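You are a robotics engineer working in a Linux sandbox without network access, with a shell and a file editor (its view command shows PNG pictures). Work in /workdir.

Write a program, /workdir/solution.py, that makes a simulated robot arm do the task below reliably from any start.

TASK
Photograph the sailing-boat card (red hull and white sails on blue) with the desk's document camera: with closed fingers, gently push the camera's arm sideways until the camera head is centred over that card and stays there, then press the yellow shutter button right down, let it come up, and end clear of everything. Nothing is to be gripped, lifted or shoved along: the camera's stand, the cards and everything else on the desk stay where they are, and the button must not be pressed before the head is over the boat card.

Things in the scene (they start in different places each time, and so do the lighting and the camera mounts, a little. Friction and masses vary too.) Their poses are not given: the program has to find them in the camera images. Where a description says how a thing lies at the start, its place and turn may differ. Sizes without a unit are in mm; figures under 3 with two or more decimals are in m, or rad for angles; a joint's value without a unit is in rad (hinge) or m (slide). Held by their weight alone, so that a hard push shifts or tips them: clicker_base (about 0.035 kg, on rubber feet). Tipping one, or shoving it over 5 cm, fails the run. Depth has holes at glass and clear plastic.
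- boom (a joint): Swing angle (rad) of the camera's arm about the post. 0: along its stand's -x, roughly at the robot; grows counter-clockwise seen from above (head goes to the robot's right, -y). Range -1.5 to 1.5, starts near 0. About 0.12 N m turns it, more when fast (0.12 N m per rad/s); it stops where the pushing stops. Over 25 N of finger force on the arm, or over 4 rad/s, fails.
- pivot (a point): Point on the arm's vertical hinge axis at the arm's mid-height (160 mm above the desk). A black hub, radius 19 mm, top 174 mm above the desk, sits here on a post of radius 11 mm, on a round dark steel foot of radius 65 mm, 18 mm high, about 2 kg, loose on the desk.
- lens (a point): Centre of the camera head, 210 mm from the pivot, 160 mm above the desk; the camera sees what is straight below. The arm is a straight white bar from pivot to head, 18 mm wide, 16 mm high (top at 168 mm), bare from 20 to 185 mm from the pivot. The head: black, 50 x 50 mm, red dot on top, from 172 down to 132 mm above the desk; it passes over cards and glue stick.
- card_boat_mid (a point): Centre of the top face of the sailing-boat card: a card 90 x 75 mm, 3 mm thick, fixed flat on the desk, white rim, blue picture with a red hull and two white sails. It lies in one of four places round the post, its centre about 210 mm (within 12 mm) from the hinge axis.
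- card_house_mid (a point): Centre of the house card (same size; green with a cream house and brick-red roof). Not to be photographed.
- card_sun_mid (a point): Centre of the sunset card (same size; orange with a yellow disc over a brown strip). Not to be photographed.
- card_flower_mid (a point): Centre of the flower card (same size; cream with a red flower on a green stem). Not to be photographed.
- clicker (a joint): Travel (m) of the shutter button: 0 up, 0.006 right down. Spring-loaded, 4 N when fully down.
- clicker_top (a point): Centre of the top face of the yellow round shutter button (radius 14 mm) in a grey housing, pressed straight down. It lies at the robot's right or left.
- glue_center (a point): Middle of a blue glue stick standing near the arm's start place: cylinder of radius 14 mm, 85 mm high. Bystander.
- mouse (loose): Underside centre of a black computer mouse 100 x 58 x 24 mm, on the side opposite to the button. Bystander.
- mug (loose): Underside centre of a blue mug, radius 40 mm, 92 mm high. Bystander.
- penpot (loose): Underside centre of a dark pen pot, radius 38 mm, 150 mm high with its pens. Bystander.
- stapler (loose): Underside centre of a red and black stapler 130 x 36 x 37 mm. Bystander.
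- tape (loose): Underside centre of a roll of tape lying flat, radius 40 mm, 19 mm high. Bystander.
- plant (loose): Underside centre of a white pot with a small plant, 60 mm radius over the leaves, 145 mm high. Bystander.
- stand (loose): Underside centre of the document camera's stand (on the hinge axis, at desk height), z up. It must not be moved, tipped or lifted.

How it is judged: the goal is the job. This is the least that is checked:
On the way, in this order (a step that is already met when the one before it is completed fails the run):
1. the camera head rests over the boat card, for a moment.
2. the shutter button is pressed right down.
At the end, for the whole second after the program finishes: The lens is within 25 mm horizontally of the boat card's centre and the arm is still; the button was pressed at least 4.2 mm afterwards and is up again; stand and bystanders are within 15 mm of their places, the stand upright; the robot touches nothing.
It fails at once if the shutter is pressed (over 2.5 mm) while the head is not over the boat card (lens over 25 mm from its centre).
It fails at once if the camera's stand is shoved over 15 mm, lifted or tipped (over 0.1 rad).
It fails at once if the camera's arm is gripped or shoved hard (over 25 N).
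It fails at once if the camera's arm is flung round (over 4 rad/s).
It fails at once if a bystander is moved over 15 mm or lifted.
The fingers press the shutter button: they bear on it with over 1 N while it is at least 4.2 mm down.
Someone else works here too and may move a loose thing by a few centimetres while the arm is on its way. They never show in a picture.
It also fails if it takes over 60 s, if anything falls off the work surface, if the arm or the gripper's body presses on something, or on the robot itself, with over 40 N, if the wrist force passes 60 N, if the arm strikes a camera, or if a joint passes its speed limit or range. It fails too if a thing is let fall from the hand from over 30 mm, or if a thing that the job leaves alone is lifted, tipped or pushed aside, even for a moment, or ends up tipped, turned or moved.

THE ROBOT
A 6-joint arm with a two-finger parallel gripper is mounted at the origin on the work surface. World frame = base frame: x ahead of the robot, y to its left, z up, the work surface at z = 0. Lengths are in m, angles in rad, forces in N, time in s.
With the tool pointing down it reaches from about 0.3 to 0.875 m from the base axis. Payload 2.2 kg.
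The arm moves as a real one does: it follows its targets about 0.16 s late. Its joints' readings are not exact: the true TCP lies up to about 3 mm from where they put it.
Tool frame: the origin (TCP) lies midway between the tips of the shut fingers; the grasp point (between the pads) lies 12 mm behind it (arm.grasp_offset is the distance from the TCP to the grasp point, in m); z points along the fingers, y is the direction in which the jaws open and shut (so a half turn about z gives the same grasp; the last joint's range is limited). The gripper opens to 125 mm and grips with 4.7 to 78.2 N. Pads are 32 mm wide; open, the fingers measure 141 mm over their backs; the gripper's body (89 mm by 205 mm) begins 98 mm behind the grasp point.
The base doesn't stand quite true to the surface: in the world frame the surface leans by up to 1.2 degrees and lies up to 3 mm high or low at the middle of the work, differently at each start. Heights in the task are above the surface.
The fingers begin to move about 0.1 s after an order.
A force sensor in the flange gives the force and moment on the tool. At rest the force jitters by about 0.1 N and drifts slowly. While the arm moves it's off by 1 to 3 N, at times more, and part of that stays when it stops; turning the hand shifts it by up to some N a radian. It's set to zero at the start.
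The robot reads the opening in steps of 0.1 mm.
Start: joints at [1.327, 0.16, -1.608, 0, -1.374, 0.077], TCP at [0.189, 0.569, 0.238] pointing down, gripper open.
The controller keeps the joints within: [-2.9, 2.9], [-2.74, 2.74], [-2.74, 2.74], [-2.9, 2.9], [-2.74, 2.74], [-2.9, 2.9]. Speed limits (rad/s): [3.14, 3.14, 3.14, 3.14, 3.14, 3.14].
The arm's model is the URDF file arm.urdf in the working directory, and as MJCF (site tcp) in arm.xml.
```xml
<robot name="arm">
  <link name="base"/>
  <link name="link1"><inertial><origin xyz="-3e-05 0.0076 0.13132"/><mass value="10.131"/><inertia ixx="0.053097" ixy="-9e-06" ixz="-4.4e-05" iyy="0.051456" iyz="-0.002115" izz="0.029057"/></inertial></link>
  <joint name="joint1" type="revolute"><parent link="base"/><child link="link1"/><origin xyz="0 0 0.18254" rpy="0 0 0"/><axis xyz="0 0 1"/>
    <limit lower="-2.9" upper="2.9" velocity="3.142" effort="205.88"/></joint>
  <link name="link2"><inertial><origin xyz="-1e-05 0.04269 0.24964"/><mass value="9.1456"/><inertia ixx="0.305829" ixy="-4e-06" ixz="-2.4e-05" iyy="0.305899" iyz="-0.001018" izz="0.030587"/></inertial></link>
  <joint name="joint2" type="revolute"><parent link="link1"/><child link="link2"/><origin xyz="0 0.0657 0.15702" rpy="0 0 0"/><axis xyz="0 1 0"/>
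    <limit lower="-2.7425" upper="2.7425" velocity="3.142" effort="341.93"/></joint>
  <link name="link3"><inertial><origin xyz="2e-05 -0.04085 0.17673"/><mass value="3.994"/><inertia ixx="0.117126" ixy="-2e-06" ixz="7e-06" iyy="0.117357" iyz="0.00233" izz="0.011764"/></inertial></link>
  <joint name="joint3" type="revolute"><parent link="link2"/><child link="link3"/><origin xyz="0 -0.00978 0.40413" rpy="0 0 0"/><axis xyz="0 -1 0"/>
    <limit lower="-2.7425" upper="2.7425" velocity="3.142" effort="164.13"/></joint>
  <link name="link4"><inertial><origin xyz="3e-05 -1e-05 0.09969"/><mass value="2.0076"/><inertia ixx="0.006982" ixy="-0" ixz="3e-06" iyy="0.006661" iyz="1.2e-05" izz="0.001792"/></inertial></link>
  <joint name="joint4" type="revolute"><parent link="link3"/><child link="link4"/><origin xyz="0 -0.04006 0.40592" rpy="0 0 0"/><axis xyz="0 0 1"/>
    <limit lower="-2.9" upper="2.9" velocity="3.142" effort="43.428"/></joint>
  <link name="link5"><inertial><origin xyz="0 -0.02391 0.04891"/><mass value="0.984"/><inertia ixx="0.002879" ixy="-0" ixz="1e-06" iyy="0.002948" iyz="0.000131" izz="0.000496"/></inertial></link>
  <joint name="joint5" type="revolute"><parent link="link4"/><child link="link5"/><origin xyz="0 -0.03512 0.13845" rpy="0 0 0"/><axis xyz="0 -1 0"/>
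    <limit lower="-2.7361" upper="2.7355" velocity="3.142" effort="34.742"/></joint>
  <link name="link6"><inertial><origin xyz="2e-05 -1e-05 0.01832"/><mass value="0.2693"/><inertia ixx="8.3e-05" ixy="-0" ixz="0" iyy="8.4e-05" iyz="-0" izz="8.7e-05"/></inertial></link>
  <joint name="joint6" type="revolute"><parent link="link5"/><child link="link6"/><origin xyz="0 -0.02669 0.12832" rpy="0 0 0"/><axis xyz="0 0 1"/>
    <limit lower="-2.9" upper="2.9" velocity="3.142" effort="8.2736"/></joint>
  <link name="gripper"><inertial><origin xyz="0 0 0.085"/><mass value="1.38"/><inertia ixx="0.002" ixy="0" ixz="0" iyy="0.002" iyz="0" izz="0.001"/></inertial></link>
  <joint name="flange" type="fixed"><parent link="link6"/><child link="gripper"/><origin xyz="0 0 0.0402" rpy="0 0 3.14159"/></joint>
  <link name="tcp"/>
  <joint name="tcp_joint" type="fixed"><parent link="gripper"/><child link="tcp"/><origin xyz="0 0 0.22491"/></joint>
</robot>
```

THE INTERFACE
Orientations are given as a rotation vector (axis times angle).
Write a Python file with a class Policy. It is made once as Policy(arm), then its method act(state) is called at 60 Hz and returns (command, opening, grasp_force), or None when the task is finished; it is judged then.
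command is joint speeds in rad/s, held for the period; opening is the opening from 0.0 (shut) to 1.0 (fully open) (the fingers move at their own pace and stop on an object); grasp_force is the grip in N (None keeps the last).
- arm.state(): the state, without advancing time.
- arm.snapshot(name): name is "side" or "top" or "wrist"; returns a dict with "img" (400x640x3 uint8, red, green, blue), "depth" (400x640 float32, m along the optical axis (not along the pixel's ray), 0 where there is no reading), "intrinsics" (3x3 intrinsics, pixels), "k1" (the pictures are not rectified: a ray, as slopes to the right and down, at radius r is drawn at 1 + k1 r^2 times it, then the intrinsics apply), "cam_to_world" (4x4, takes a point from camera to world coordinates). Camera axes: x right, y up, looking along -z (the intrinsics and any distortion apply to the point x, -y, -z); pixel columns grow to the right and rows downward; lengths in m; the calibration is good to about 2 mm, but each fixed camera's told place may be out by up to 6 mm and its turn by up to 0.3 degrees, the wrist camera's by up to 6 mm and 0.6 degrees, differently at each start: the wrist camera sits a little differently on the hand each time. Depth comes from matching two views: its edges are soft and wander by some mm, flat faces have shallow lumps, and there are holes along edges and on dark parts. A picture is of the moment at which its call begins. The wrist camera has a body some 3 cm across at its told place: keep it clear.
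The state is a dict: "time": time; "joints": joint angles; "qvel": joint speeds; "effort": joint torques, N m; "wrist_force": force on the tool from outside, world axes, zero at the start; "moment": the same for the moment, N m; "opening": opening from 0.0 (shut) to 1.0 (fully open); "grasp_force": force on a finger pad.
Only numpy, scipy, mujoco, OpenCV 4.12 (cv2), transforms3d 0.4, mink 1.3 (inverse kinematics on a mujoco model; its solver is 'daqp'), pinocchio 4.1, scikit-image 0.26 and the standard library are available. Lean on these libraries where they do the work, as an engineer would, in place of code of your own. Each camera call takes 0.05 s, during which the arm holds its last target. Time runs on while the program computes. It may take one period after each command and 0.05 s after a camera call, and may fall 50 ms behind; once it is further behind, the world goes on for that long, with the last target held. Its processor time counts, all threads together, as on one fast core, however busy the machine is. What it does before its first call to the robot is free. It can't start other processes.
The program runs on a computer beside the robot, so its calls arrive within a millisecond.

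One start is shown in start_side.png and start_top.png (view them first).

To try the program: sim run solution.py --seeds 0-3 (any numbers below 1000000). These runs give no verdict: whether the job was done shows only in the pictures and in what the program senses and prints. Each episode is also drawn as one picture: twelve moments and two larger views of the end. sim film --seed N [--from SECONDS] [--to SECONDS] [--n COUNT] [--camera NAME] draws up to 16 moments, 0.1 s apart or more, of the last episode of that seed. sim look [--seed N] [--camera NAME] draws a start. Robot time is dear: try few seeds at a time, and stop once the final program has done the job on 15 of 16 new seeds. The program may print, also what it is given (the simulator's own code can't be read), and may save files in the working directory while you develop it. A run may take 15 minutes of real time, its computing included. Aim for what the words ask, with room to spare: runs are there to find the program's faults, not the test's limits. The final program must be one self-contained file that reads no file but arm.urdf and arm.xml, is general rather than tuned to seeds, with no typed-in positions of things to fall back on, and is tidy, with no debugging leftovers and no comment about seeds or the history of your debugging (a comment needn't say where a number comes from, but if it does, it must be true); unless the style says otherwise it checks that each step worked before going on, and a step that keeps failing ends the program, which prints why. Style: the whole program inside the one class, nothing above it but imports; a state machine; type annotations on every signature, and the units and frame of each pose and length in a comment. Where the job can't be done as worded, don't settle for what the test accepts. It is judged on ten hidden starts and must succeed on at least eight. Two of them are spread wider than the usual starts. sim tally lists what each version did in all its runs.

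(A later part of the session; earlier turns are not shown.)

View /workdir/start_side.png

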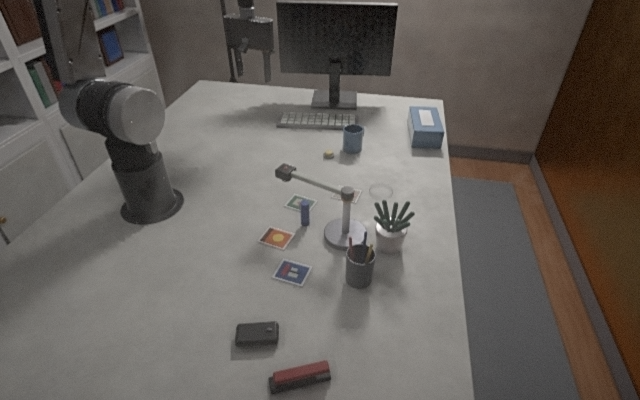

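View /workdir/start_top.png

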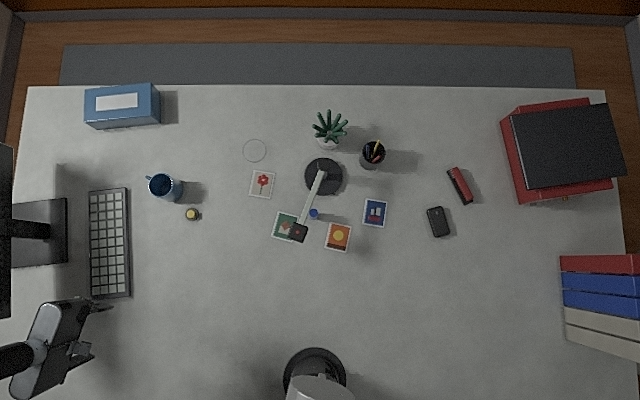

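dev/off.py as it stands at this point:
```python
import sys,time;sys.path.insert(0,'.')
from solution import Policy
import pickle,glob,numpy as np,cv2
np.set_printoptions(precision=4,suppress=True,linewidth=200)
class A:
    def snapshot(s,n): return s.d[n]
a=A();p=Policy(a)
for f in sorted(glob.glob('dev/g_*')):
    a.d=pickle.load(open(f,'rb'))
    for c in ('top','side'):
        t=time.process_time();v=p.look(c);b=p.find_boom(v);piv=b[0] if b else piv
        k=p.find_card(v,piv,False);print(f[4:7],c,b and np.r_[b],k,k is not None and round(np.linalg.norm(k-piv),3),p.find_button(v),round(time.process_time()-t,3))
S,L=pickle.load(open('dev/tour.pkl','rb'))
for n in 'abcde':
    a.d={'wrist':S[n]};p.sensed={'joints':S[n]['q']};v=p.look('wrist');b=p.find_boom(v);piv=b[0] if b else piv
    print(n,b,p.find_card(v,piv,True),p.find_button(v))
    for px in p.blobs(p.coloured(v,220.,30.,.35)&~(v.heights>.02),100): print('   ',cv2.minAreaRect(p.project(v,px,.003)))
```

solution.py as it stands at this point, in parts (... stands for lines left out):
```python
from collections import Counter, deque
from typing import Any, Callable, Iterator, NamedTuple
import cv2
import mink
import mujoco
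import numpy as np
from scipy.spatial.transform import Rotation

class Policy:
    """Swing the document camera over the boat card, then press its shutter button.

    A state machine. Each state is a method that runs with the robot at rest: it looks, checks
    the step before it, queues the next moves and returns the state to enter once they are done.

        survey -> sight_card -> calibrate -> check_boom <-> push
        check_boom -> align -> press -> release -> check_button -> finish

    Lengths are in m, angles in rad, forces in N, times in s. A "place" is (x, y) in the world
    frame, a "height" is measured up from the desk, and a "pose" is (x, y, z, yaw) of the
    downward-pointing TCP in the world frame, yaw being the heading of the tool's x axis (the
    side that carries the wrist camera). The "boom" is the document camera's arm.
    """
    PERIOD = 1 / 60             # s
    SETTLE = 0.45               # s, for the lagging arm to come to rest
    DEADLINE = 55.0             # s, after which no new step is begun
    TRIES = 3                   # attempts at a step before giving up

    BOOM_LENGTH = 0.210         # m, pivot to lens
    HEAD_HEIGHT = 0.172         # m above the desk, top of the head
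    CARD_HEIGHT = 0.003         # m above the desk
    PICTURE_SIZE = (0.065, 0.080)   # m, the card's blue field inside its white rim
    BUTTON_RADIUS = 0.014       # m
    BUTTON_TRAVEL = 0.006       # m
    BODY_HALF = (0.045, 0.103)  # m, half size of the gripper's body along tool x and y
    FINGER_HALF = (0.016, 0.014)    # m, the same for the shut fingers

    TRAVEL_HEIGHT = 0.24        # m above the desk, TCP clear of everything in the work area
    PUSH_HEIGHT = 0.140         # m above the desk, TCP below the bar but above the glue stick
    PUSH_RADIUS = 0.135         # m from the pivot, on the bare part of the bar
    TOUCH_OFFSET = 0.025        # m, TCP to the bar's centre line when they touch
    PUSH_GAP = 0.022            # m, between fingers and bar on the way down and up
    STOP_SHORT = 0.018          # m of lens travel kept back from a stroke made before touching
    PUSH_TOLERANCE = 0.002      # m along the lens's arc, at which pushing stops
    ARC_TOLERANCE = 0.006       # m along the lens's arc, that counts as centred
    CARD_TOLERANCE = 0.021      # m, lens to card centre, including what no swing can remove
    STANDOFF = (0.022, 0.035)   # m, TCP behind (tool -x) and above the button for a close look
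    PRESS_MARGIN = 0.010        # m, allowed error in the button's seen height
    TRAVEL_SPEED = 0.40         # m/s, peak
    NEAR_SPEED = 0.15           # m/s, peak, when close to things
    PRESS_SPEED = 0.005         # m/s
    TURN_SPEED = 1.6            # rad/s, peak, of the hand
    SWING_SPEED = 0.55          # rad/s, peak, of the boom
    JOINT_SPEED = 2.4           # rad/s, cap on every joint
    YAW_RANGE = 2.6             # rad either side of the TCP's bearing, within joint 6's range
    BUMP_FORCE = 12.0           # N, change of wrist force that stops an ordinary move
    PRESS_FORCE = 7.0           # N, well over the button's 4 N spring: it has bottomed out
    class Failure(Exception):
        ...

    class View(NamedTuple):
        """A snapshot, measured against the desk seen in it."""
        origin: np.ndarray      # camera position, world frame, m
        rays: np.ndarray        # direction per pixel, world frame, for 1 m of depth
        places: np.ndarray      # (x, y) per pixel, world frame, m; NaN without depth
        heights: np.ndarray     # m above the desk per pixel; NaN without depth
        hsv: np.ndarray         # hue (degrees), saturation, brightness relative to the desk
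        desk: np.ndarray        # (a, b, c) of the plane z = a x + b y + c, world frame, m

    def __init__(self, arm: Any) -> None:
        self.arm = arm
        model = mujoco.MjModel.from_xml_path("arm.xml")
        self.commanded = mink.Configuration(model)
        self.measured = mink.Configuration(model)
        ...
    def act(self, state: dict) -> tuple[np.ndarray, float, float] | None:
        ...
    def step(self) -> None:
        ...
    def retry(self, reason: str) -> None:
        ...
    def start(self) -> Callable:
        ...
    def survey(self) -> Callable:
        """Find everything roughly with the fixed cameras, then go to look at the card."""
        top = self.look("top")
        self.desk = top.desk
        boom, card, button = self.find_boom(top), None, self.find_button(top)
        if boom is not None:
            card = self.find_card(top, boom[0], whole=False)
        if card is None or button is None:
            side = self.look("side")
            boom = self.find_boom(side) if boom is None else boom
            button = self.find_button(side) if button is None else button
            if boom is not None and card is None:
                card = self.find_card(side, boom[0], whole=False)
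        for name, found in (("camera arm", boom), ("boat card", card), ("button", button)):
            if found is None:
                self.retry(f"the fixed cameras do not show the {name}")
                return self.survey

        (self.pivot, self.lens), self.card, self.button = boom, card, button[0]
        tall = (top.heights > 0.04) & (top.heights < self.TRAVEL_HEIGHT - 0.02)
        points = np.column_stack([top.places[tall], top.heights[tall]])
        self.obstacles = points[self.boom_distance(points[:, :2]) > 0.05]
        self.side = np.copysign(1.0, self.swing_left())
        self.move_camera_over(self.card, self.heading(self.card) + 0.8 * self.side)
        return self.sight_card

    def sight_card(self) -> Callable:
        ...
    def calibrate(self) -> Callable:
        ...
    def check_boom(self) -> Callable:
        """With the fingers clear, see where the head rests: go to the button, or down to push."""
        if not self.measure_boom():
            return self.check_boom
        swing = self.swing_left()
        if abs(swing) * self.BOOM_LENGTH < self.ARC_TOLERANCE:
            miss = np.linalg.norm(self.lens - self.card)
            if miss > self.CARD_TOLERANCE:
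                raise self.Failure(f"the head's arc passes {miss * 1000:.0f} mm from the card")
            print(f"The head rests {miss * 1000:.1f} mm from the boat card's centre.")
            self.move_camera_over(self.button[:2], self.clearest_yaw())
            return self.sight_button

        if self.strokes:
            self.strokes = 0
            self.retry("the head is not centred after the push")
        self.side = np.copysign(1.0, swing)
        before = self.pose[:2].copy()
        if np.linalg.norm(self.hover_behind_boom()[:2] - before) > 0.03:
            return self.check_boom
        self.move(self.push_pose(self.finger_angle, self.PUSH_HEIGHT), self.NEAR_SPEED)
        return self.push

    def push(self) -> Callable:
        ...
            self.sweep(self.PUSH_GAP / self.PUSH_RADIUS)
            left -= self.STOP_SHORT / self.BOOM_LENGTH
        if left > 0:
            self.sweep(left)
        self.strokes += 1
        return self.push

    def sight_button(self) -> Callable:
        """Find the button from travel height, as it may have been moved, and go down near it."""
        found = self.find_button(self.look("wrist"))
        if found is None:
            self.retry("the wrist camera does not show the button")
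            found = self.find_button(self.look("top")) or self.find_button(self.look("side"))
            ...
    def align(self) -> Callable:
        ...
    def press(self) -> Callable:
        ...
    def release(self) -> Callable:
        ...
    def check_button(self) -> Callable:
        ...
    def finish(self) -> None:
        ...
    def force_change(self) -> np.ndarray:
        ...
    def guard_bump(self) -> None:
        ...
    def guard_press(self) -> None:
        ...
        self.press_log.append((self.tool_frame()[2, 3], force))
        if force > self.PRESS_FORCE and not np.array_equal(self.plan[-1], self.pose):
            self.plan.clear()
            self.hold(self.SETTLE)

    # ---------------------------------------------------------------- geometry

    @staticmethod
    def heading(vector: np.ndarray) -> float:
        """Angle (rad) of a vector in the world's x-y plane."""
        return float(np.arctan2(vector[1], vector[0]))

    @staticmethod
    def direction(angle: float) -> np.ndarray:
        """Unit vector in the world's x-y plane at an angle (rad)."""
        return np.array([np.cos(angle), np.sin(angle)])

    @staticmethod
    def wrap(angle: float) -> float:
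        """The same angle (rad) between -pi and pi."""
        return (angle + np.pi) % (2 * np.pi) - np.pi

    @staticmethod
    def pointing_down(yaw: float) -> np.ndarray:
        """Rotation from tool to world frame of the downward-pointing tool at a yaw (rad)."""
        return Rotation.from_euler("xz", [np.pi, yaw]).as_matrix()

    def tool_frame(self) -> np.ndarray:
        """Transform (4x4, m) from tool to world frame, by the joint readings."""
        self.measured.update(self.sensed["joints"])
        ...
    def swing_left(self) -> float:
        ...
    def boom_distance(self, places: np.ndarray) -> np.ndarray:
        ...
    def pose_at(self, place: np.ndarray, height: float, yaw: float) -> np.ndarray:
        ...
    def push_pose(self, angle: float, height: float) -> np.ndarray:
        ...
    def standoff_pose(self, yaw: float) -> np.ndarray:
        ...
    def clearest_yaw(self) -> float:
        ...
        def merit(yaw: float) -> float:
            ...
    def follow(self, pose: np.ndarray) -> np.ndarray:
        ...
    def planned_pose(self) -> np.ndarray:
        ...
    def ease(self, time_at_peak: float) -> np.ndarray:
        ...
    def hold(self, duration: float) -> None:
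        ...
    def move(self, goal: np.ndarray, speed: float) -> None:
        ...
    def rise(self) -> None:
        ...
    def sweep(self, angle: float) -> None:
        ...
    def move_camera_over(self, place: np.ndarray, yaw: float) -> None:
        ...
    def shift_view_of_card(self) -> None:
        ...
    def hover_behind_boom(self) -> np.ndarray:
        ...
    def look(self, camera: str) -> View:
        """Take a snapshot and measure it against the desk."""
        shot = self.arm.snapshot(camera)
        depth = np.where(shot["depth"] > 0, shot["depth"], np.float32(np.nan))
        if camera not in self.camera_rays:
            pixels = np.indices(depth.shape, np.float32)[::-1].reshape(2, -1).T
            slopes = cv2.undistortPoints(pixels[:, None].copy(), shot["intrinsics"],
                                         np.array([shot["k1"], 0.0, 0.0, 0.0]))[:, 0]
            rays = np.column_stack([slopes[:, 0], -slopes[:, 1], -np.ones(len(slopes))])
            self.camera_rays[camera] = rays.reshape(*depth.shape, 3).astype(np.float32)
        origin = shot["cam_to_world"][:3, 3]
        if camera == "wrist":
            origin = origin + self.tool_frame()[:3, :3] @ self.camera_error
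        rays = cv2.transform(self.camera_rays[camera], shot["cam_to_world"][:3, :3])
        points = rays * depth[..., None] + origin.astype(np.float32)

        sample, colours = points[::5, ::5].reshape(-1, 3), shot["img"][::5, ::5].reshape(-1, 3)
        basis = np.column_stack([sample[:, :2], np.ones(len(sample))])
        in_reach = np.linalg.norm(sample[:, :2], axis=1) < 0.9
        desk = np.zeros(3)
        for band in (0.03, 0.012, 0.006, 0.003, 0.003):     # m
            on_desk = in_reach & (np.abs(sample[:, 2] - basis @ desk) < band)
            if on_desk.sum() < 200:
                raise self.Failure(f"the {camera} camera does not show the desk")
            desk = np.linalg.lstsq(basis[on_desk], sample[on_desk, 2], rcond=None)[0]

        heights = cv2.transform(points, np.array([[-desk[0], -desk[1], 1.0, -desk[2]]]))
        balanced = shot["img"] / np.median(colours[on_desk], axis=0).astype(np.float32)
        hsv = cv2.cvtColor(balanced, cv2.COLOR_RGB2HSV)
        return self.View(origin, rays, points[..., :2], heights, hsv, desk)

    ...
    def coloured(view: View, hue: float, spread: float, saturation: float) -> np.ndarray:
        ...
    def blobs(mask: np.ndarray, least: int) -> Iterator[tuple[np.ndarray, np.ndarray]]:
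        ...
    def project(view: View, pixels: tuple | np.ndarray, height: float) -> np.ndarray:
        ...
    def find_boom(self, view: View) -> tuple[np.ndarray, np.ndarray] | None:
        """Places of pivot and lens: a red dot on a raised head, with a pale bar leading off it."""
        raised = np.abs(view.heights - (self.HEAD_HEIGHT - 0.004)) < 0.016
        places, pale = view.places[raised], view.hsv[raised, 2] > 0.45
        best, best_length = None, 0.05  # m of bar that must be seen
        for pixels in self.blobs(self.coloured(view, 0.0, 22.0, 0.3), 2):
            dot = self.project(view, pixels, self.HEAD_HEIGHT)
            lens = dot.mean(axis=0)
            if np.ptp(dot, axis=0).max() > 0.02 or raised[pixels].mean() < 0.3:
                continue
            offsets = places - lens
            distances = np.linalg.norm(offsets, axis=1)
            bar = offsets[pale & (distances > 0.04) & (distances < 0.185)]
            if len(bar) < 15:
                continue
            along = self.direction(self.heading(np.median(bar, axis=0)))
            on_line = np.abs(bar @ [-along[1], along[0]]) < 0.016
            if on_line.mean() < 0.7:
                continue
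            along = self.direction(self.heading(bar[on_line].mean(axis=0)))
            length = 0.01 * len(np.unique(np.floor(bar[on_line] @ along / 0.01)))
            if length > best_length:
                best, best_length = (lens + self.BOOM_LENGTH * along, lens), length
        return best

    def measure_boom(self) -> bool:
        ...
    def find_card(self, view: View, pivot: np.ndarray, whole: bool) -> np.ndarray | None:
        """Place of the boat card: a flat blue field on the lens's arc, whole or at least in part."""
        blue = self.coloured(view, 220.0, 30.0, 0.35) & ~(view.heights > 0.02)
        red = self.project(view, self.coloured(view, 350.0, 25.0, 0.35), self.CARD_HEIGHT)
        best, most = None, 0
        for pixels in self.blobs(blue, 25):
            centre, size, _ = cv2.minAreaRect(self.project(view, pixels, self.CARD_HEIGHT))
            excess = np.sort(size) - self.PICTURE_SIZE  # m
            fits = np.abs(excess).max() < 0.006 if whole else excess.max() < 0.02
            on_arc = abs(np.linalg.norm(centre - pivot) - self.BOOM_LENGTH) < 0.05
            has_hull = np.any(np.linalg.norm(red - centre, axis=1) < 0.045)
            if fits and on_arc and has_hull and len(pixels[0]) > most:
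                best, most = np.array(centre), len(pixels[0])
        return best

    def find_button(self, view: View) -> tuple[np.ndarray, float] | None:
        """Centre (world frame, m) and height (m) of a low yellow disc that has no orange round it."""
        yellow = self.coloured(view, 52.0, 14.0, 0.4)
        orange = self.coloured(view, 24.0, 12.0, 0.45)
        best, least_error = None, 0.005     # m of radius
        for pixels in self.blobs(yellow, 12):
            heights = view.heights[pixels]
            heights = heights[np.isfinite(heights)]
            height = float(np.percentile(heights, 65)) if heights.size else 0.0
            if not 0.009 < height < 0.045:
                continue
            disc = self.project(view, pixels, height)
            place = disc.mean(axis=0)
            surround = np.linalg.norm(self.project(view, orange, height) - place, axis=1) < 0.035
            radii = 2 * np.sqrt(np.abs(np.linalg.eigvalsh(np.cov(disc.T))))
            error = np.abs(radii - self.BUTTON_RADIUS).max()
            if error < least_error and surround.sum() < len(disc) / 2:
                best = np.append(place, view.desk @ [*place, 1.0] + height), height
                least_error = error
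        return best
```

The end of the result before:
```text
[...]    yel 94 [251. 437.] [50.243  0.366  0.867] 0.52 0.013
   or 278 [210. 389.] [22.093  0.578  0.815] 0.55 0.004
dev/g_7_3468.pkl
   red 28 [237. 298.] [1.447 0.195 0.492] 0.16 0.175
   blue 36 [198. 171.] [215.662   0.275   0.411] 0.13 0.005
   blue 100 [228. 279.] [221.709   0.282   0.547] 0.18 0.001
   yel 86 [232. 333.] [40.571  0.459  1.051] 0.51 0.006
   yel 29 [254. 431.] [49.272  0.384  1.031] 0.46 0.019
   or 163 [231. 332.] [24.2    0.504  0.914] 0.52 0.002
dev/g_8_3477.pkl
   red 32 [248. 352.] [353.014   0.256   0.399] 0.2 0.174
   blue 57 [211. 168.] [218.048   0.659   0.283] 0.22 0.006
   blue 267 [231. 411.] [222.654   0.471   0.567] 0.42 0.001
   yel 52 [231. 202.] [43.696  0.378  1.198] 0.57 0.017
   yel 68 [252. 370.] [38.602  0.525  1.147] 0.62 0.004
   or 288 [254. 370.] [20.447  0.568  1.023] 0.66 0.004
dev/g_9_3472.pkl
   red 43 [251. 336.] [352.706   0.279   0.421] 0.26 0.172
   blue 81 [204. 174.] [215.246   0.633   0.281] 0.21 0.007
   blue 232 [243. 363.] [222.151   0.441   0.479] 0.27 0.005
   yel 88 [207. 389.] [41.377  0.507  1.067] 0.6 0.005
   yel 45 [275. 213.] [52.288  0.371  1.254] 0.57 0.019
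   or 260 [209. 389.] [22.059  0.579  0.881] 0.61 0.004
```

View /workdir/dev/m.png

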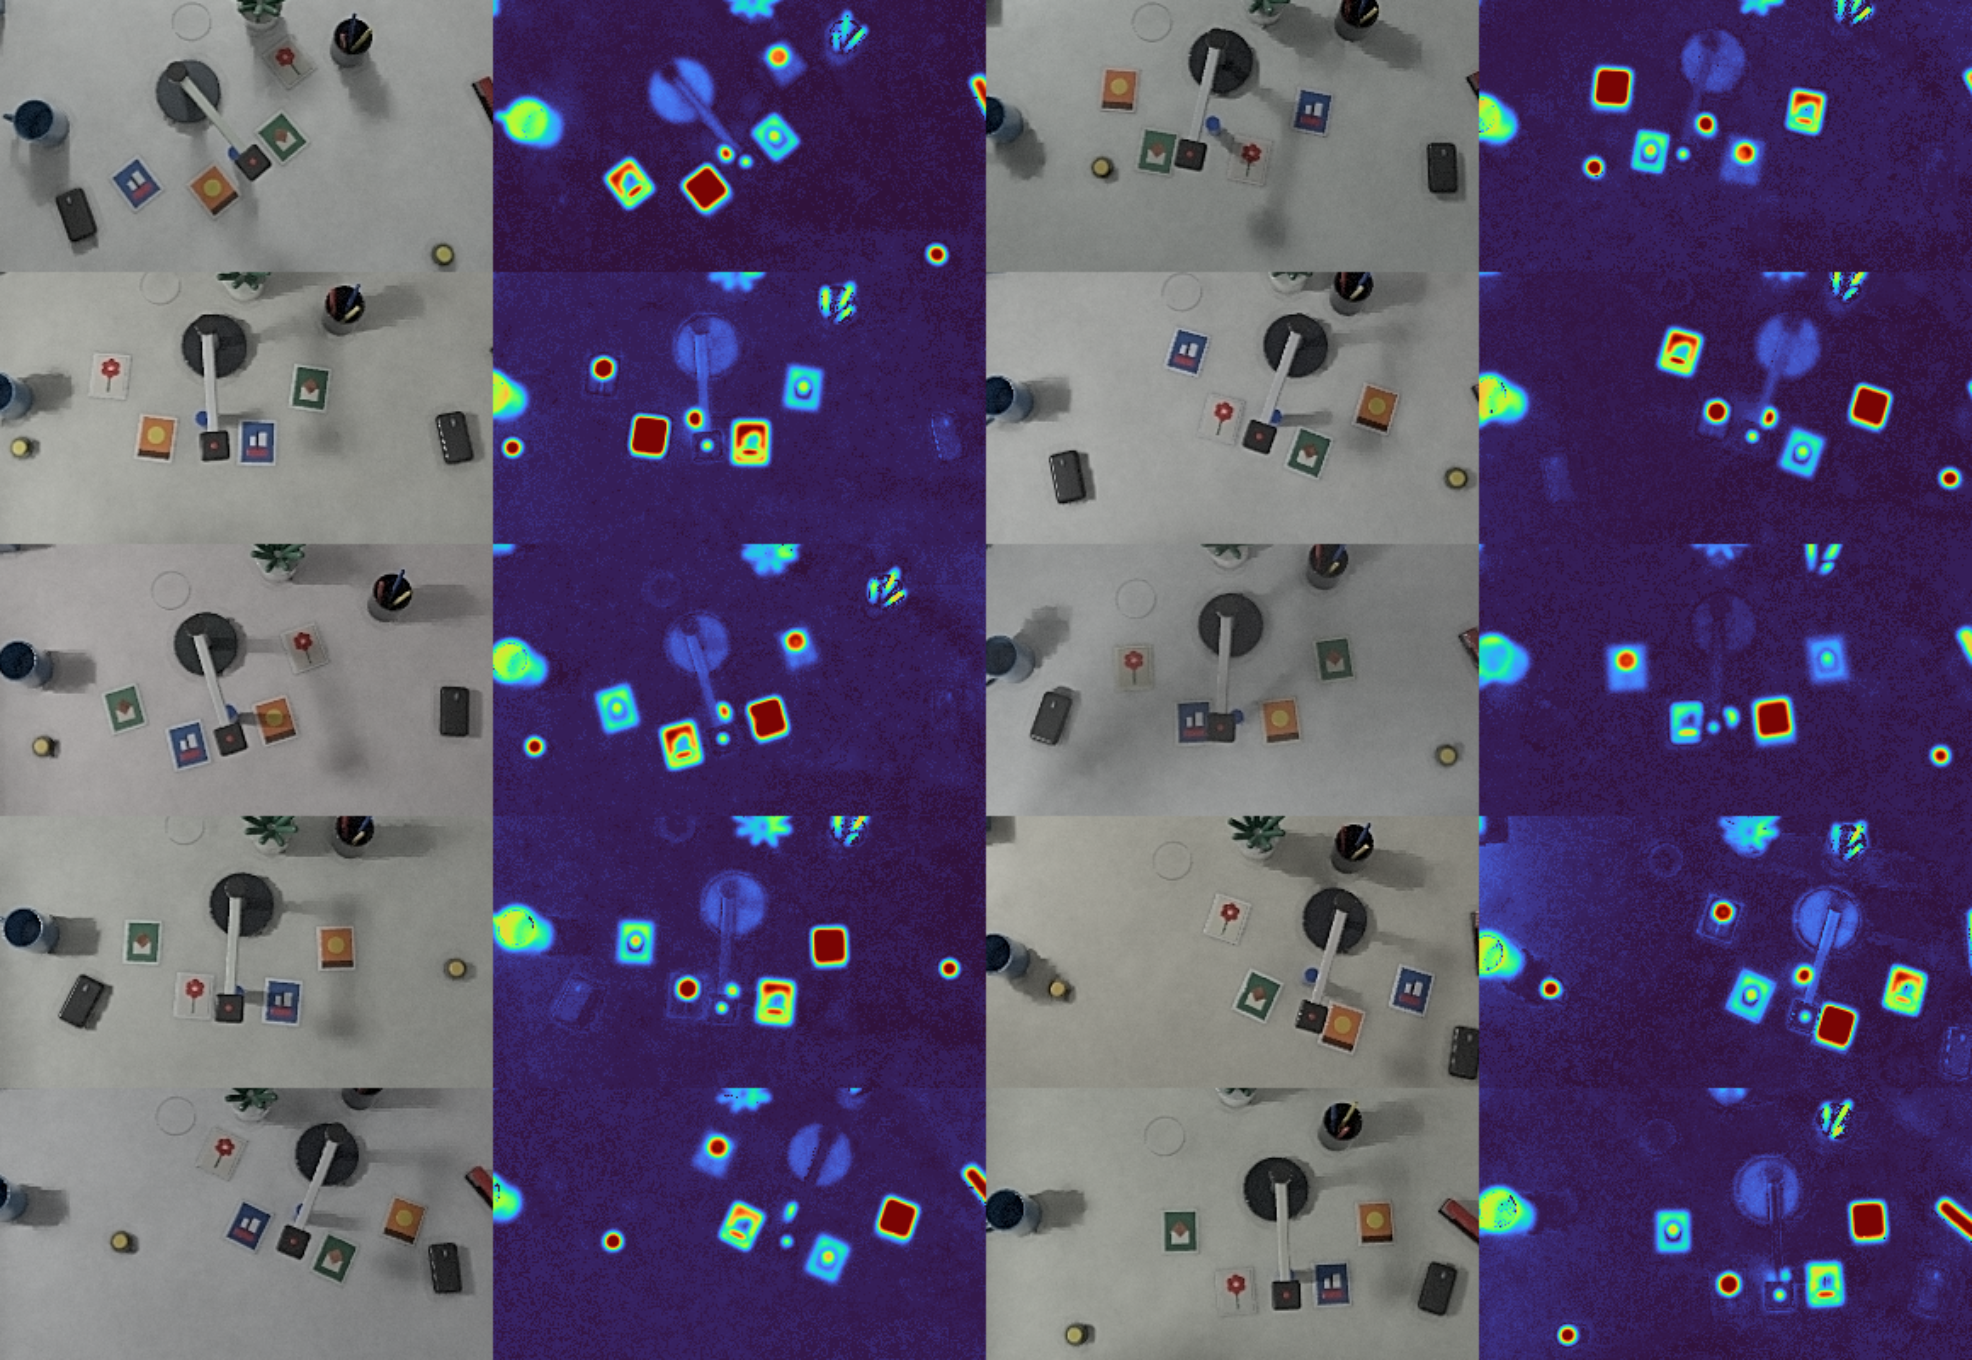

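```bash
cd /workdir; cat > dev/ed.py <<'E'
s=open('solution.py').read()
def rep(a,b):
    global s
    assert s.count(a)==1,a
    s=s.replace(a,b)
rep('''        hsv: np.ndarray         # hue (degrees), saturation, brightness relative to the desk
''','''        hue: np.ndarray         # degrees per pixel, taking the desk as white
        chroma: np.ndarray      # strength of colour per pixel, as a share of the desk's brightness
        brightness: np.ndarray  # per pixel, as a share of the desk's
''')
rep('''        hsv = cv2.cvtColor(balanced, cv2.COLOR_RGB2HSV)
        return self.View(origin, rays, points[..., :2], heights, hsv, desk)
''','''        hue, saturation, value = cv2.split(cv2.cvtColor(balanced, cv2.COLOR_RGB2HSV))
        return self.View(origin, rays, points[..., :2], heights,
                         hue, saturation * value, value, desk)
''')
i=s.index("    @staticmethod\n    def coloured");j=s.index("    @staticmethod\n    def blobs")
s=s[:i]+'''    @staticmethod
    def coloured(view: View, hue: float, spread: float, chroma: float) -> np.ndarray:
        """Mask of the pixels within a spread of a hue (degrees) and over a chroma."""
        off = np.abs(view.hue - hue)
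        return ((off < spread) | (off > 360 - spread)) & (view.chroma > chroma)

    @staticmethod
    def core(view: View, pixels: tuple) -> tuple[np.ndarray, np.ndarray]:
        """Rows and columns of a patch of colour without its blurred fringe."""
        strong = view.chroma[pixels] > np.percentile(view.chroma[pixels], 90) / 2
        return pixels[0][strong], pixels[1][strong]

'''+s[j:]
rep("view.hsv[raised, 2] > 0.45","view.brightness[raised] > 0.45")
rep('''        for pixels in self.blobs(self.coloured(view, 0.0, 22.0, 0.3), 2):
            dot = self.project(view, pixels, self.HEAD_HEIGHT)
            lens = dot.mean(axis=0)
            if np.ptp(dot, axis=0).max() > 0.02 or raised[pixels].mean() < 0.3:
                continue
            offsets = places - lens
            distances = np.linalg.norm(offsets, axis=1)
            bar = offsets[pale & (distances > 0.04) & (distances < 0.185)]
            if len(bar) < 15:
                continue
''','''        red = self.coloured(view, 0.0, 25.0, 0.06) & ~(view.heights < 0.14)
        for pixels in self.blobs(red, 4):
            dot = self.project(view, self.core(view, pixels), self.HEAD_HEIGHT)
            lens = dot.mean(axis=0)
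            if np.ptp(dot, axis=0).max() > 0.035 or raised[pixels].mean() < 0.3:
                continue
            offsets = places - lens
            distances = np.linalg.norm(offsets, axis=1)
            head = offsets[distances < 0.036]
            bar = offsets[pale & (distances > 0.04) & (distances < 0.185)]
            if min(len(head), len(bar)) < 15 or np.linalg.norm(head.mean(axis=0)) > 0.012:
                continue
''')
rep("220.0, 30.0, 0.35) & ~","220.0, 30.0, 0.09) & ~")
rep("350.0, 25.0, 0.35)","345.0, 30.0, 0.09)")
rep("52.0, 14.0, 0.4)","52.0, 18.0, 0.12)")
rep("24.0, 12.0, 0.45)","20.0, 12.0, 0.2)")
rep('''        for pixels in self.blobs(yellow, 12):
''','''        for patch in self.blobs(yellow, 12):
            pixels = self.core(view, patch)
''')
rep("0.009 < height","0.008 < height")
open('solution.py','w').write(s)
E
python dev/ed.py; sed -i 's/,.35)&/,.09)\&/' dev/off.py; python dev/off.py
```

```text
g_0 top [0.6522 0.1662 0.4922 0.0302] [0.4699 0.2655] 0.208 (array([ 0.3212, -0.3275,  0.0252]), 0.022586818784475327) 0.131
g_0 side [0.6546 0.1613 0.4985 0.0208] [ 0.7655 -0.0354] 0.226 (array([ 0.3271, -0.3409,  0.0221]), 0.021069535985589027) 0.041
g_1 top [0.6858 0.0929 0.4765 0.0756] [0.4945 0.0088] 0.209 (array([0.4865, 0.4663, 0.0279]), 0.016157131642103195) 0.02
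g_1 side None [0.4864 0.012 ] 0.215 None 0.023
g_2 top [0.6359 0.1377 0.4374 0.0692] [0.4313 0.1637] 0.206 (array([0.4238, 0.4504, 0.0213]), 0.019500000402331352) 0.021
g_2 side [0.6294 0.1477 0.4348 0.0689] [0.4454 0.1609] 0.184 None 0.022
g_3 top [0.6295 0.067  0.4197 0.0755] [ 0.4405 -0.0177] 0.207 (array([ 0.5125, -0.3585,  0.0088]), 0.014323057606816292) 0.02
g_3 side None [ 0.4441 -0.0169] 0.204 (array([ 0.5148, -0.3557,  0.0137]), 0.01881575770676136) 0.017
g_4 top [ 0.7068 -0.1313  0.5104 -0.057 ] [0.5602 0.0257] 0.215 (array([0.5227, 0.2748, 0.0262]), 0.01974087953567505) 0.021
g_4 side [ 0.7076 -0.1294  0.5099 -0.0584] [0.5769 0.0127] 0.193 None 0.024
g_5 top [0.7045 0.0514 0.4999 0.0984] [ 0.5995 -0.1275] 0.207 (array([0.4923, 0.2863, 0.022 ]), 0.018175680190324783) 0.02
g_5 side [0.704  0.0614 0.4973 0.0983] [ 0.5992 -0.127 ] 0.216 None 0.017
g_6 top [ 0.6834 -0.0677  0.4829 -0.005 ] [0.6682 0.1497] 0.218 (array([ 0.4306, -0.3791,  0.0138]), 0.017609240487217903) 0.019
g_6 side None None False (array([ 0.428 , -0.3778,  0.013 ]), 0.023795709013938904) 0.018
g_7 top [0.6743 0.0369 0.4643 0.0394] [0.4911 0.102 ] 0.194 (array([ 0.42  , -0.3879,  0.0279]), 0.019935885444283485) 0.018
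g_7 side None None False (array([ 0.4243, -0.385 ,  0.0241]), 0.019347582012414932) 0.017
g_8 top [ 0.6336 -0.1662  0.4344 -0.0996] [ 0.486  -0.3175] 0.211 (array([0.5063, 0.3872, 0.0054]), 0.01905745267868042) 0.022
g_8 side [ 0.6219 -0.1664  0.4231 -0.0989] [ 0.4757 -0.3148] 0.208 None 0.018
g_9 top [ 0.6298 -0.0648  0.4201 -0.0763] [ 0.4429 -0.1772] 0.218 (array([0.3355, 0.3123, 0.0248]), 0.02080179564654827) 0.022
g_9 side None [ 0.4387 -0.1776] 0.222 None 0.018
a (array([0.6787, 0.0915]), array([0.4694, 0.0736], dtype=float32)) [0.488  0.0079] None
    ((0.4880029857158661, 0.007891595363616943), (0.06779074668884277, 0.08285807073116302), 88.19990539550781)
b (array([0.6821, 0.0883]), array([0.4727, 0.0717], dtype=float32)) [0.4911 0.0051] None
    ((0.49110808968544006, 0.005112349987030029), (0.06771086156368256, 0.0823996365070343), 88.11740112304688)
c None None (array([0.4762, 0.4655, 0.0309]), 0.02277728170156479)
    ((0.5738463401794434, 0.4953080117702484), (0.07497736811637878, 0.07375369220972061), 0.8735230565071106)
    ((0.5234102010726929, 0.09957349300384521), (0.04837586730718613, 0.03219194710254669), 84.71428680419922)
    ((0.5153202414512634, 0.024872276932001114), (0.07279793173074722, 0.040501371026039124), 75.75544738769531)
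d None None None
    ((0.5230734348297119, 0.10050713270902634), (0.03276287391781807, 0.03870827332139015), 5.2545623779296875)
e None [0.4875 0.0051] None
    ((0.5279010534286499, 0.10673588514328003), (0.033853787928819656, 0.027568209916353226), 16.995447158813477)
    ((0.48750606179237366, 0.00508519820868969), (0.0662059485912323, 0.08032246679067612), 87.8689956665039)
```

```bash
cd /workdir; cat > dev/ed.py <<'E'
s=open('solution.py').read()
def rep(a,b):
    global s
    assert s.count(a)==1,a
    s=s.replace(a,b)
rep("(0.065, 0.080)","(0.067, 0.082)")
rep('''            fits = np.abs(excess).max() < 0.006 if whole else excess.max() < 0.02
''','''            under, over = (0.005, 0.007) if whole else (0.045, 0.02)    # m allowed
            fits = -under < excess.min() and excess.max() < over
            flat = np.mean(view.heights[pixels] < 0.02) > 0.5
''')
rep("if fits and on_arc","if fits and flat and on_arc")
open('solution.py','w').write(s)
E
python dev/ed.py; python dev/off.py | grep side | cut -c1-90
cat > dev/wrap.py <<'E'

_Base=Policy
class Policy(_Base):
    def __init__(s,arm):
        super().__init__(arm); s.L=[]; s.shots=[]; np.set_printoptions(precision=4,suppress=True,linewidth=200)
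        class W:
            def snapshot(_,n):
                d=arm.snapshot(n); s.shots.append((s.state.__name__,n,d,s.sensed['joints'],s.camera_error.copy())); return d
        s.arm=W()
    def step(s):
        n=s.state.__name__
        super().step()
        x=''
        if n in('survey','check_boom','push'): x=f"piv{s.pivot} lens{s.lens} left {s.swing_left()*210:.1f}mm side {s.side}"
        if n in('survey','sight_card','calibrate'): x+=f" card{s.card} err{s.camera_error[:2]}"
        if n in('survey','sight_button','align'): x+=f" btn{s.button} h {s.button_height:.4f} yaw {s.planned_pose()[3]:.2f}"
        if n=='release':
            z,f=np.array(s.press_log).T; x=' '.join(f"{(a-s.button[2])*1000:.1f}:{b:.1f}" for a,b in zip(z[::12],f[::12]))
        print(f"{s.sensed['time']:.1f} {n} {x}")
    def act(s,st):
        r=super().act(st); s.L.append((st,s.pose.copy(),s.state and s.state.__name__,s.rest_force))
        if r is None:
            import pickle,os
            F={}
            for st_,p,n,r0 in s.L: F[n]=max(F.get(n,0),round(float(np.linalg.norm(st_['wrist_force']-r0)),1))
            print(F,'j6',np.abs([l[0]['joints'][5] for l in s.L]).max().round(2))
            fn='dev/r_%d_%d.pkl'%(s.card[0]*1e4,os.getpid());pickle.dump((s.shots,s.L),open(fn,'wb'));print(fn)
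        return r
E
cat solution.py dev/wrap.py > dev/dbg.py; sim run dev/dbg.py --seeds 0-1
```

```text
g_0 side [0.6546 0.1613 0.4985 0.0208] None False (array([ 0.3271, -0.3409,  0.0221]), 0.0
g_1 side None [0.4864 0.012 ] 0.215 None 0.02
g_2 side [0.6294 0.1477 0.4348 0.0689] [0.4454 0.1609] 0.184 None 0.022
g_3 side None [ 0.4441 -0.0169] 0.204 (array([ 0.5148, -0.3557,  0.0137]), 0.0188157577067
g_4 side [ 0.7076 -0.1294  0.5099 -0.0584] [0.5769 0.0127] 0.193 None 0.026
g_5 side [0.704  0.0614 0.4973 0.0983] [ 0.5992 -0.127 ] 0.216 None 0.018
g_6 side None None False (array([ 0.428 , -0.3778,  0.013 ]), 0.023795709013938904) 0.018
g_7 side None None False (array([ 0.4243, -0.385 ,  0.0241]), 0.019347582012414932) 0.016
g_8 side [ 0.6219 -0.1664  0.4231 -0.0989] [ 0.4757 -0.3148] 0.208 None 0.02
g_9 side None [ 0.4387 -0.1776] 0.222 None 0.022
seed 0: ran (19.57 s)
  peaks (forces smoothed over 0.04 s; joint_speed as a share of its limit): {'wrist_N': 1.98, 'joint_speed': 0.57}
  printed:
    0.0 start 
    0.1 survey piv[0.6856 0.0919] lens[0.4762 0.0758] left 70.1mm side 1.0 card[0.4945 0.0088] err[0. 0.] btn[0.4867 0.4658 0.0293] h 0.0000 yaw 0.82
    3.8 sight_card  card[0.4893 0.0061] err[0. 0.]
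    6.1 calibrate  card[0.4934 0.0102] err[0.0058 0.0002]
    7.8 check_boom piv[0.6801 0.0924] lens[0.4708 0.0759] left 70.6mm side 1.0
    9.9 push piv[0.6785 0.0906] lens[0.4691 0.0753] left 70.8mm side 1.0
    11.9 push piv[0.6799 0.0863] lens[0.4804 0.0208] left 14.7mm side 1.0
    13.1 push piv[0.6806 0.0861] lens[0.489  0.0001] left -7.6mm side 1.0
    Trying again: the head is not centred after the push.
    15.3 check_boom piv[0.6809 0.0896] lens[0.4904 0.0013] left -7.0mm side -1.0
    Giving up: the hand met something unexpected.
    {'survey': 0, 'sight_card': 4.5, 'calibrate': 11.6, 'check_boom': 11.9, 'push': 4.3, None: 13.1} j6 2.16
    dev/r_4934_4405.pkl
seed 1: ran (45.57 s, 0.05 s of it while the program computed)
  peaks (forces smoothed over 0.04 s; joint_speed as a share of its limit): {'wrist_N': 12.32, 'joint_speed': 0.62}
  printed:
    0.0 start 
    0.1 survey piv[0.6534 0.1645] lens[0.4927 0.0294] left -252.6mm side -1.0 card[0.47   0.2657] err[0. 0.] btn[ 0.3215 -0.3275  0.0245] h 0.0000 yaw -0.29
    2.4 sight_card  card[0.4712 0.2664] err[0. 0.]
    4.7 calibrate  card[0.4747 0.2608] err[0.0049 0.0043]
    6.8 check_boom piv[0.6599 0.1568] lens[0.4973 0.0238] left -251.4mm side -1.0
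    8.8 push piv[0.6587 0.1567] lens[0.4962 0.0237] left -252.1mm side -1.0
    13.8 push piv[0.6604 0.1639] lens[0.4688 0.2499] left -12.5mm side -1.0
    15.0 push piv[0.6606 0.1637] lens[0.4808 0.2723] left 13.0mm side -1.0
    Trying again: the head is not centred after the push.
    17.1 check_boom piv[0.6597 0.1625] lens[0.481  0.2729] left 13.6mm side 1.0
    21.8 check_boom piv[0.6578 0.1604] lens[0.4797 0.2716] left 11.9mm side 1.0
    23.8 push piv[0.6564 0.1593] lens[0.4785 0.2708] left 10.6mm side 1.0
    25.0 push piv[0.6558 0.1581] lens[0.4788 0.271 ] left 10.9mm side 1.0
    26.1 push piv[0.6555 0.1573] lens[0.4746 0.2639] left 2.6mm side 1.0
    27.0 push piv[0.6557 0.1574] lens[0.4724 0.2599] left -2.0mm side 1.0
    The head rests 1.4 mm from the boat card's centre.
    29.1 check_boom piv[0.6579 0.1602] lens[0.4734 0.2604] left -1.0mm side 1.0
    32.3 sight_button  btn[ 0.3283 -0.3381  0.0245] h 0.0000 yaw -2.15
    35.2 align  btn[ 0.3257 -0.3394  0.0254] h 0.0227 yaw -2.15
    36.5 press 
    The button was pressed right down, with 12.4 N.
    41.3 release 15.0:-0.0 14.6:0.3 13.4:0.3 12.5:0.4 11.5:0.2 10.5:0.2 9.5:0.1 8.5:0.3 7.5:0.2 6.4:0.3 5.4:0.3 4.4:0.6 3.4:0.3 2.4:0.6 1.4:0.5 0.4:0.7 -0.5:1.9 -1.5:2.2 -2.6:2.7 -3.6:3.1 -4.6:3.6 -5.6:4.1 -5.8:10.5 -5.9:12.2
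    Giving up: the hand met something unexpected.
    {'survey': 0, 'sight_card': 7.4, 'calibrate': 7.2, 'check_boom': 10.3, 'push': 7.8, 'sight_button': 4.8, 'align': 2.6, 'press': 1.7, 'release': 12.9, 'check_button': 12.2, None: 15.3} j6 2.68
    dev/r_4747_4406.pkl
seed 0 drawn, picture: /workdir/pics/film_13_0.png
seed 1 drawn, picture: /workdir/pics/film_13_1.png
2 run
```

```bash
cd /workdir; cat > dev/f.py <<'E'
import pickle,sys,numpy as np
np.set_printoptions(precision=2,suppress=True,linewidth=200)
S,L=pickle.load(open(sys.argv[1],'rb'))
for st,p,n,r in L[::int(sys.argv[2])]: print(f"{st['time']:.1f}",n,p,st['wrist_force'],st['wrist_force']-r)
E
python dev/f.py dev/r_4934_4405.pkl 15
```

View /workdir/pics/film_13_1.png

```text
0.0 survey [0.19 0.57 0.24 1.25] [0. 0. 0.] [0. 0. 0.]
0.3 sight_card [0.19 0.57 0.24 1.25] [-0.38  0.23 -0.17] [-0.55  0.22 -0.11]
0.6 sight_card [0.2  0.55 0.24 1.24] [-0.92  0.62 -0.4 ] [-1.09  0.6  -0.35]
0.8 sight_card [0.21 0.51 0.24 1.21] [ 0.1  -0.26  0.11] [-0.07 -0.28  0.16]
1.1 sight_card [0.24 0.46 0.24 1.17] [ 0.05  0.96 -0.65] [-0.12  0.94 -0.6 ]
1.4 sight_card [0.27 0.38 0.24 1.12] [-0.58  2.22 -2.44] [-0.76  2.21 -2.39]
1.6 sight_card [0.31 0.29 0.24 1.06] [0.84 2.17 0.48] [0.66 2.16 0.53]
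1.9 sight_card [0.35 0.2  0.24 0.99] [ 2.5  -0.43 -1.01] [ 2.32 -0.44 -0.95]
2.1 sight_card [0.39 0.12 0.24 0.93] [ 1.12 -0.17  1.25] [ 0.94 -0.19  1.31]
2.4 sight_card [0.42 0.04 0.24 0.88] [ 2.04 -0.63 -0.82] [ 1.87 -0.64 -0.77]
2.6 sight_card [ 0.44 -0.01  0.24  0.85] [ 1.76 -2.23 -0.47] [ 1.58 -2.25 -0.42]
2.9 sight_card [ 0.46 -0.04  0.25  0.83] [ 2.92 -2.29  0.5 ] [ 2.75 -2.31  0.55]
3.1 sight_card [ 0.46 -0.05  0.25  0.82] [ 3.26 -0.19  0.14] [ 3.09 -0.2   0.19]
3.4 sight_card [ 0.46 -0.05  0.25  0.82] [ 2.24 -1.09  0.18] [ 2.07 -1.11  0.23]
3.6 sight_card [ 0.46 -0.05  0.25  0.82] [ 1.74 -0.45 -0.28] [ 1.57 -0.47 -0.23]
3.9 calibrate [ 0.46 -0.05  0.25  0.81] [ 2.09 -0.89 -0.4 ] [ 0.09 -0.41 -0.01]
4.2 calibrate [ 0.46 -0.05  0.25  0.73] [ 2.65 -1.41 -0.55] [ 0.65 -0.93 -0.16]
4.4 calibrate [ 0.46 -0.03  0.25  0.49] [ 2.55 -1.92 -0.21] [ 0.55 -1.44  0.18]
4.7 calibrate [ 0.45 -0.01  0.25  0.12] [ 5.74 -3.99 -0.68] [ 3.74 -3.51 -0.29]
4.9 calibrate [ 0.44  0.01  0.25 -0.27] [ 6.32 -7.23  0.54] [ 4.32 -6.75  0.94]
5.2 calibrate [ 0.43  0.03  0.25 -0.59] [ 2.51 -9.28 -1.76] [ 0.51 -8.8  -1.36]
5.4 calibrate [ 0.43  0.04  0.25 -0.76] [ 3.8  -9.22 -1.61] [ 1.8  -8.74 -1.22]
5.7 calibrate [ 0.43  0.04  0.25 -0.79] [  3.74 -10.58   0.34] [  1.74 -10.1    0.74]
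5.9 calibrate [ 0.43  0.04  0.25 -0.79] [  4.41 -10.98   0.14] [  2.41 -10.5    0.53]
6.2 check_boom [ 0.43  0.04  0.25 -0.79] [  4.53 -10.53  -0.06] [ 0.07 -0.11  0.08]
6.5 check_boom [ 0.44  0.05  0.25 -0.89] [  3.13 -10.91  -0.47] [-1.32 -0.5  -0.34]
6.7 check_boom [ 0.48  0.08  0.25 -1.21] [  4.68 -12.52   1.28] [ 0.23 -2.11  1.42]
7.0 check_boom [ 0.53  0.11  0.25 -1.6 ] [  0.09 -13.03   1.07] [-4.36 -2.62  1.21]
7.2 check_boom [ 0.55  0.13  0.25 -1.82] [ -1.48 -12.81   0.41] [-5.93 -2.4   0.54]
7.5 check_boom [ 0.56  0.13  0.25 -1.85] [ -1.98 -12.61  -0.34] [-6.43 -2.2  -0.2 ]
7.7 check_boom [ 0.56  0.13  0.25 -1.85] [ -2.22 -13.    -0.47] [-6.67 -2.58 -0.33]
8.0 push [ 0.55  0.13  0.25 -1.85] [ -2.31 -13.02  -0.29] [-0.26 -0.25  0.05]
8.2 push [ 0.55  0.13  0.25 -1.85] [ -2.37 -13.76   0.19] [-0.31 -0.99  0.54]
8.5 push [ 0.55  0.13  0.24 -1.85] [ -1.8  -12.88   0.48] [ 0.26 -0.11  0.82]
8.8 push [ 0.55  0.13  0.2  -1.85] [ -0.96 -12.64   1.01] [1.1  0.13 1.35]
9.0 push [ 0.55  0.13  0.17 -1.85] [ -2.58 -14.19   1.32] [-0.52 -1.42  1.66]
9.2 push [ 0.55  0.13  0.15 -1.85] [ -2.12 -13.22   0.15] [-0.06 -0.45  0.49]
9.5 push [ 0.55  0.13  0.15 -1.85] [ -2.41 -13.24  -0.29] [-0.36 -0.47  0.05]
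9.8 push [ 0.55  0.13  0.15 -1.85] [ -2.45 -13.77   0.2 ] [-0.39 -1.    0.54]
10.1 push [ 0.55  0.13  0.15 -1.84] [ -2.37 -13.55   0.35] [-0.17 -0.01 -0.01]
10.3 push [ 0.55  0.12  0.15 -1.75] [ -1.55 -13.09   0.56] [0.65 0.45 0.19]
10.6 push [ 0.54  0.11  0.15 -1.69] [ -0.91 -13.19   0.58] [1.29 0.35 0.22]
10.8 push [ 0.54  0.1   0.15 -1.67] [ -1.51 -12.11  -0.78] [ 0.69  1.43 -1.14]
11.1 push [ 0.54  0.09  0.15 -1.55] [  0.59 -11.    -1.1 ] [ 2.79  2.55 -1.46]
11.3 push [ 0.54  0.07  0.15 -1.45] [ -0.73 -12.56  -0.5 ] [ 1.47  0.99 -0.86]
11.6 push [ 0.54  0.07  0.15 -1.43] [  0.7  -11.4   -0.96] [ 2.9   2.14 -1.32]
11.8 push [ 0.54  0.07  0.15 -1.43] [  0.73 -11.39  -0.76] [ 2.93  2.16 -1.12]
12.1 push [ 0.54  0.07  0.15 -1.43] [  0.6  -11.61  -1.15] [-0.06 -0.05 -0.15]
12.3 push [ 0.55  0.06  0.15 -1.39] [  1.   -10.37  -1.03] [ 0.34  1.18 -0.03]
12.6 push [ 0.55  0.06  0.15 -1.36] [  1.59 -10.61   1.01] [0.94 0.94 2.02]
12.8 push [ 0.55  0.06  0.15 -1.36] [  0.51 -11.38   0.97] [-0.15  0.17  1.97]
13.1 push [ 0.55  0.06  0.15 -1.36] [  0.47 -11.58   0.6 ] [-0.18 -0.02  1.6 ]
13.4 check_boom [ 0.55  0.06  0.15 -1.4 ] [  0.22 -11.53   0.56] [-0.22  0.07 -0.29]
13.7 check_boom [ 0.55  0.08  0.15 -1.5 ] [ -0.19 -13.61  -0.68] [-0.64 -2.   -1.53]
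13.9 check_boom [ 0.55  0.08  0.15 -1.53] [ -0.76 -13.2    0.32] [-1.2  -1.6  -0.53]
14.2 check_boom [ 0.55  0.08  0.16 -1.53] [ -0.2  -12.17  -1.33] [-0.64 -0.56 -2.18]
14.4 check_boom [ 0.55  0.08  0.21 -1.53] [  0.76 -14.74  -1.24] [ 0.32 -3.14 -2.09]
14.7 check_boom [ 0.55  0.08  0.24 -1.53] [ -0.44 -13.49   0.53] [-0.88 -1.88 -0.32]
14.9 check_boom [ 0.55  0.08  0.25 -1.53] [ -0.22 -13.45  -0.15] [-0.67 -1.84 -1.  ]
15.2 check_boom [ 0.55  0.08  0.25 -1.53] [ -0.58 -12.97  -0.37] [-1.03 -1.37 -1.22]
15.4 check_boom [ 0.55  0.08  0.25 -1.53] [  0.07 -12.98  -0.23] [ 0.12  0.21 -0.01]
15.7 check_boom [ 0.55  0.08  0.25 -1.5 ] [  0.22 -12.98  -0.26] [ 0.28  0.22 -0.03]
15.9 check_boom [ 0.55  0.08  0.25 -1.44] [  0.3  -12.21  -0.54] [ 0.35  0.98 -0.31]
16.2 check_boom [ 0.55  0.08  0.25 -1.31] [  0.68 -13.26  -0.91] [ 0.73 -0.07 -0.68]
16.4 check_boom [ 0.55  0.07  0.25 -1.11] [  0.78 -12.73  -0.12] [0.83 0.46 0.11]
16.7 check_boom [ 0.55  0.07  0.25 -0.85] [  1.86 -10.28  -0.31] [ 1.91  2.91 -0.09]
16.9 check_boom [ 0.56  0.06  0.25 -0.53] [  4.02 -10.92  -0.5 ] [ 4.07  2.27 -0.28]
17.2 check_boom [ 0.56  0.05  0.25 -0.17] [ 5.5  -8.85 -0.67] [ 5.55  4.34 -0.44]
17.4 check_boom [0.56 0.04 0.25 0.22] [ 4.46 -5.75 -1.48] [ 4.51  7.45 -1.25]
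17.7 None [0.57 0.04 0.25 0.38] [ 3.57 -3.48 -0.11] [3.62 9.71 0.11]
17.9 None [0.57 0.04 0.25 0.38] [ 4.38 -2.18  0.16] [ 4.43 11.01  0.39]
18.2 None [0.57 0.04 0.25 0.38] [ 4.6  -2.78 -0.15] [ 4.66 10.41  0.08]
```

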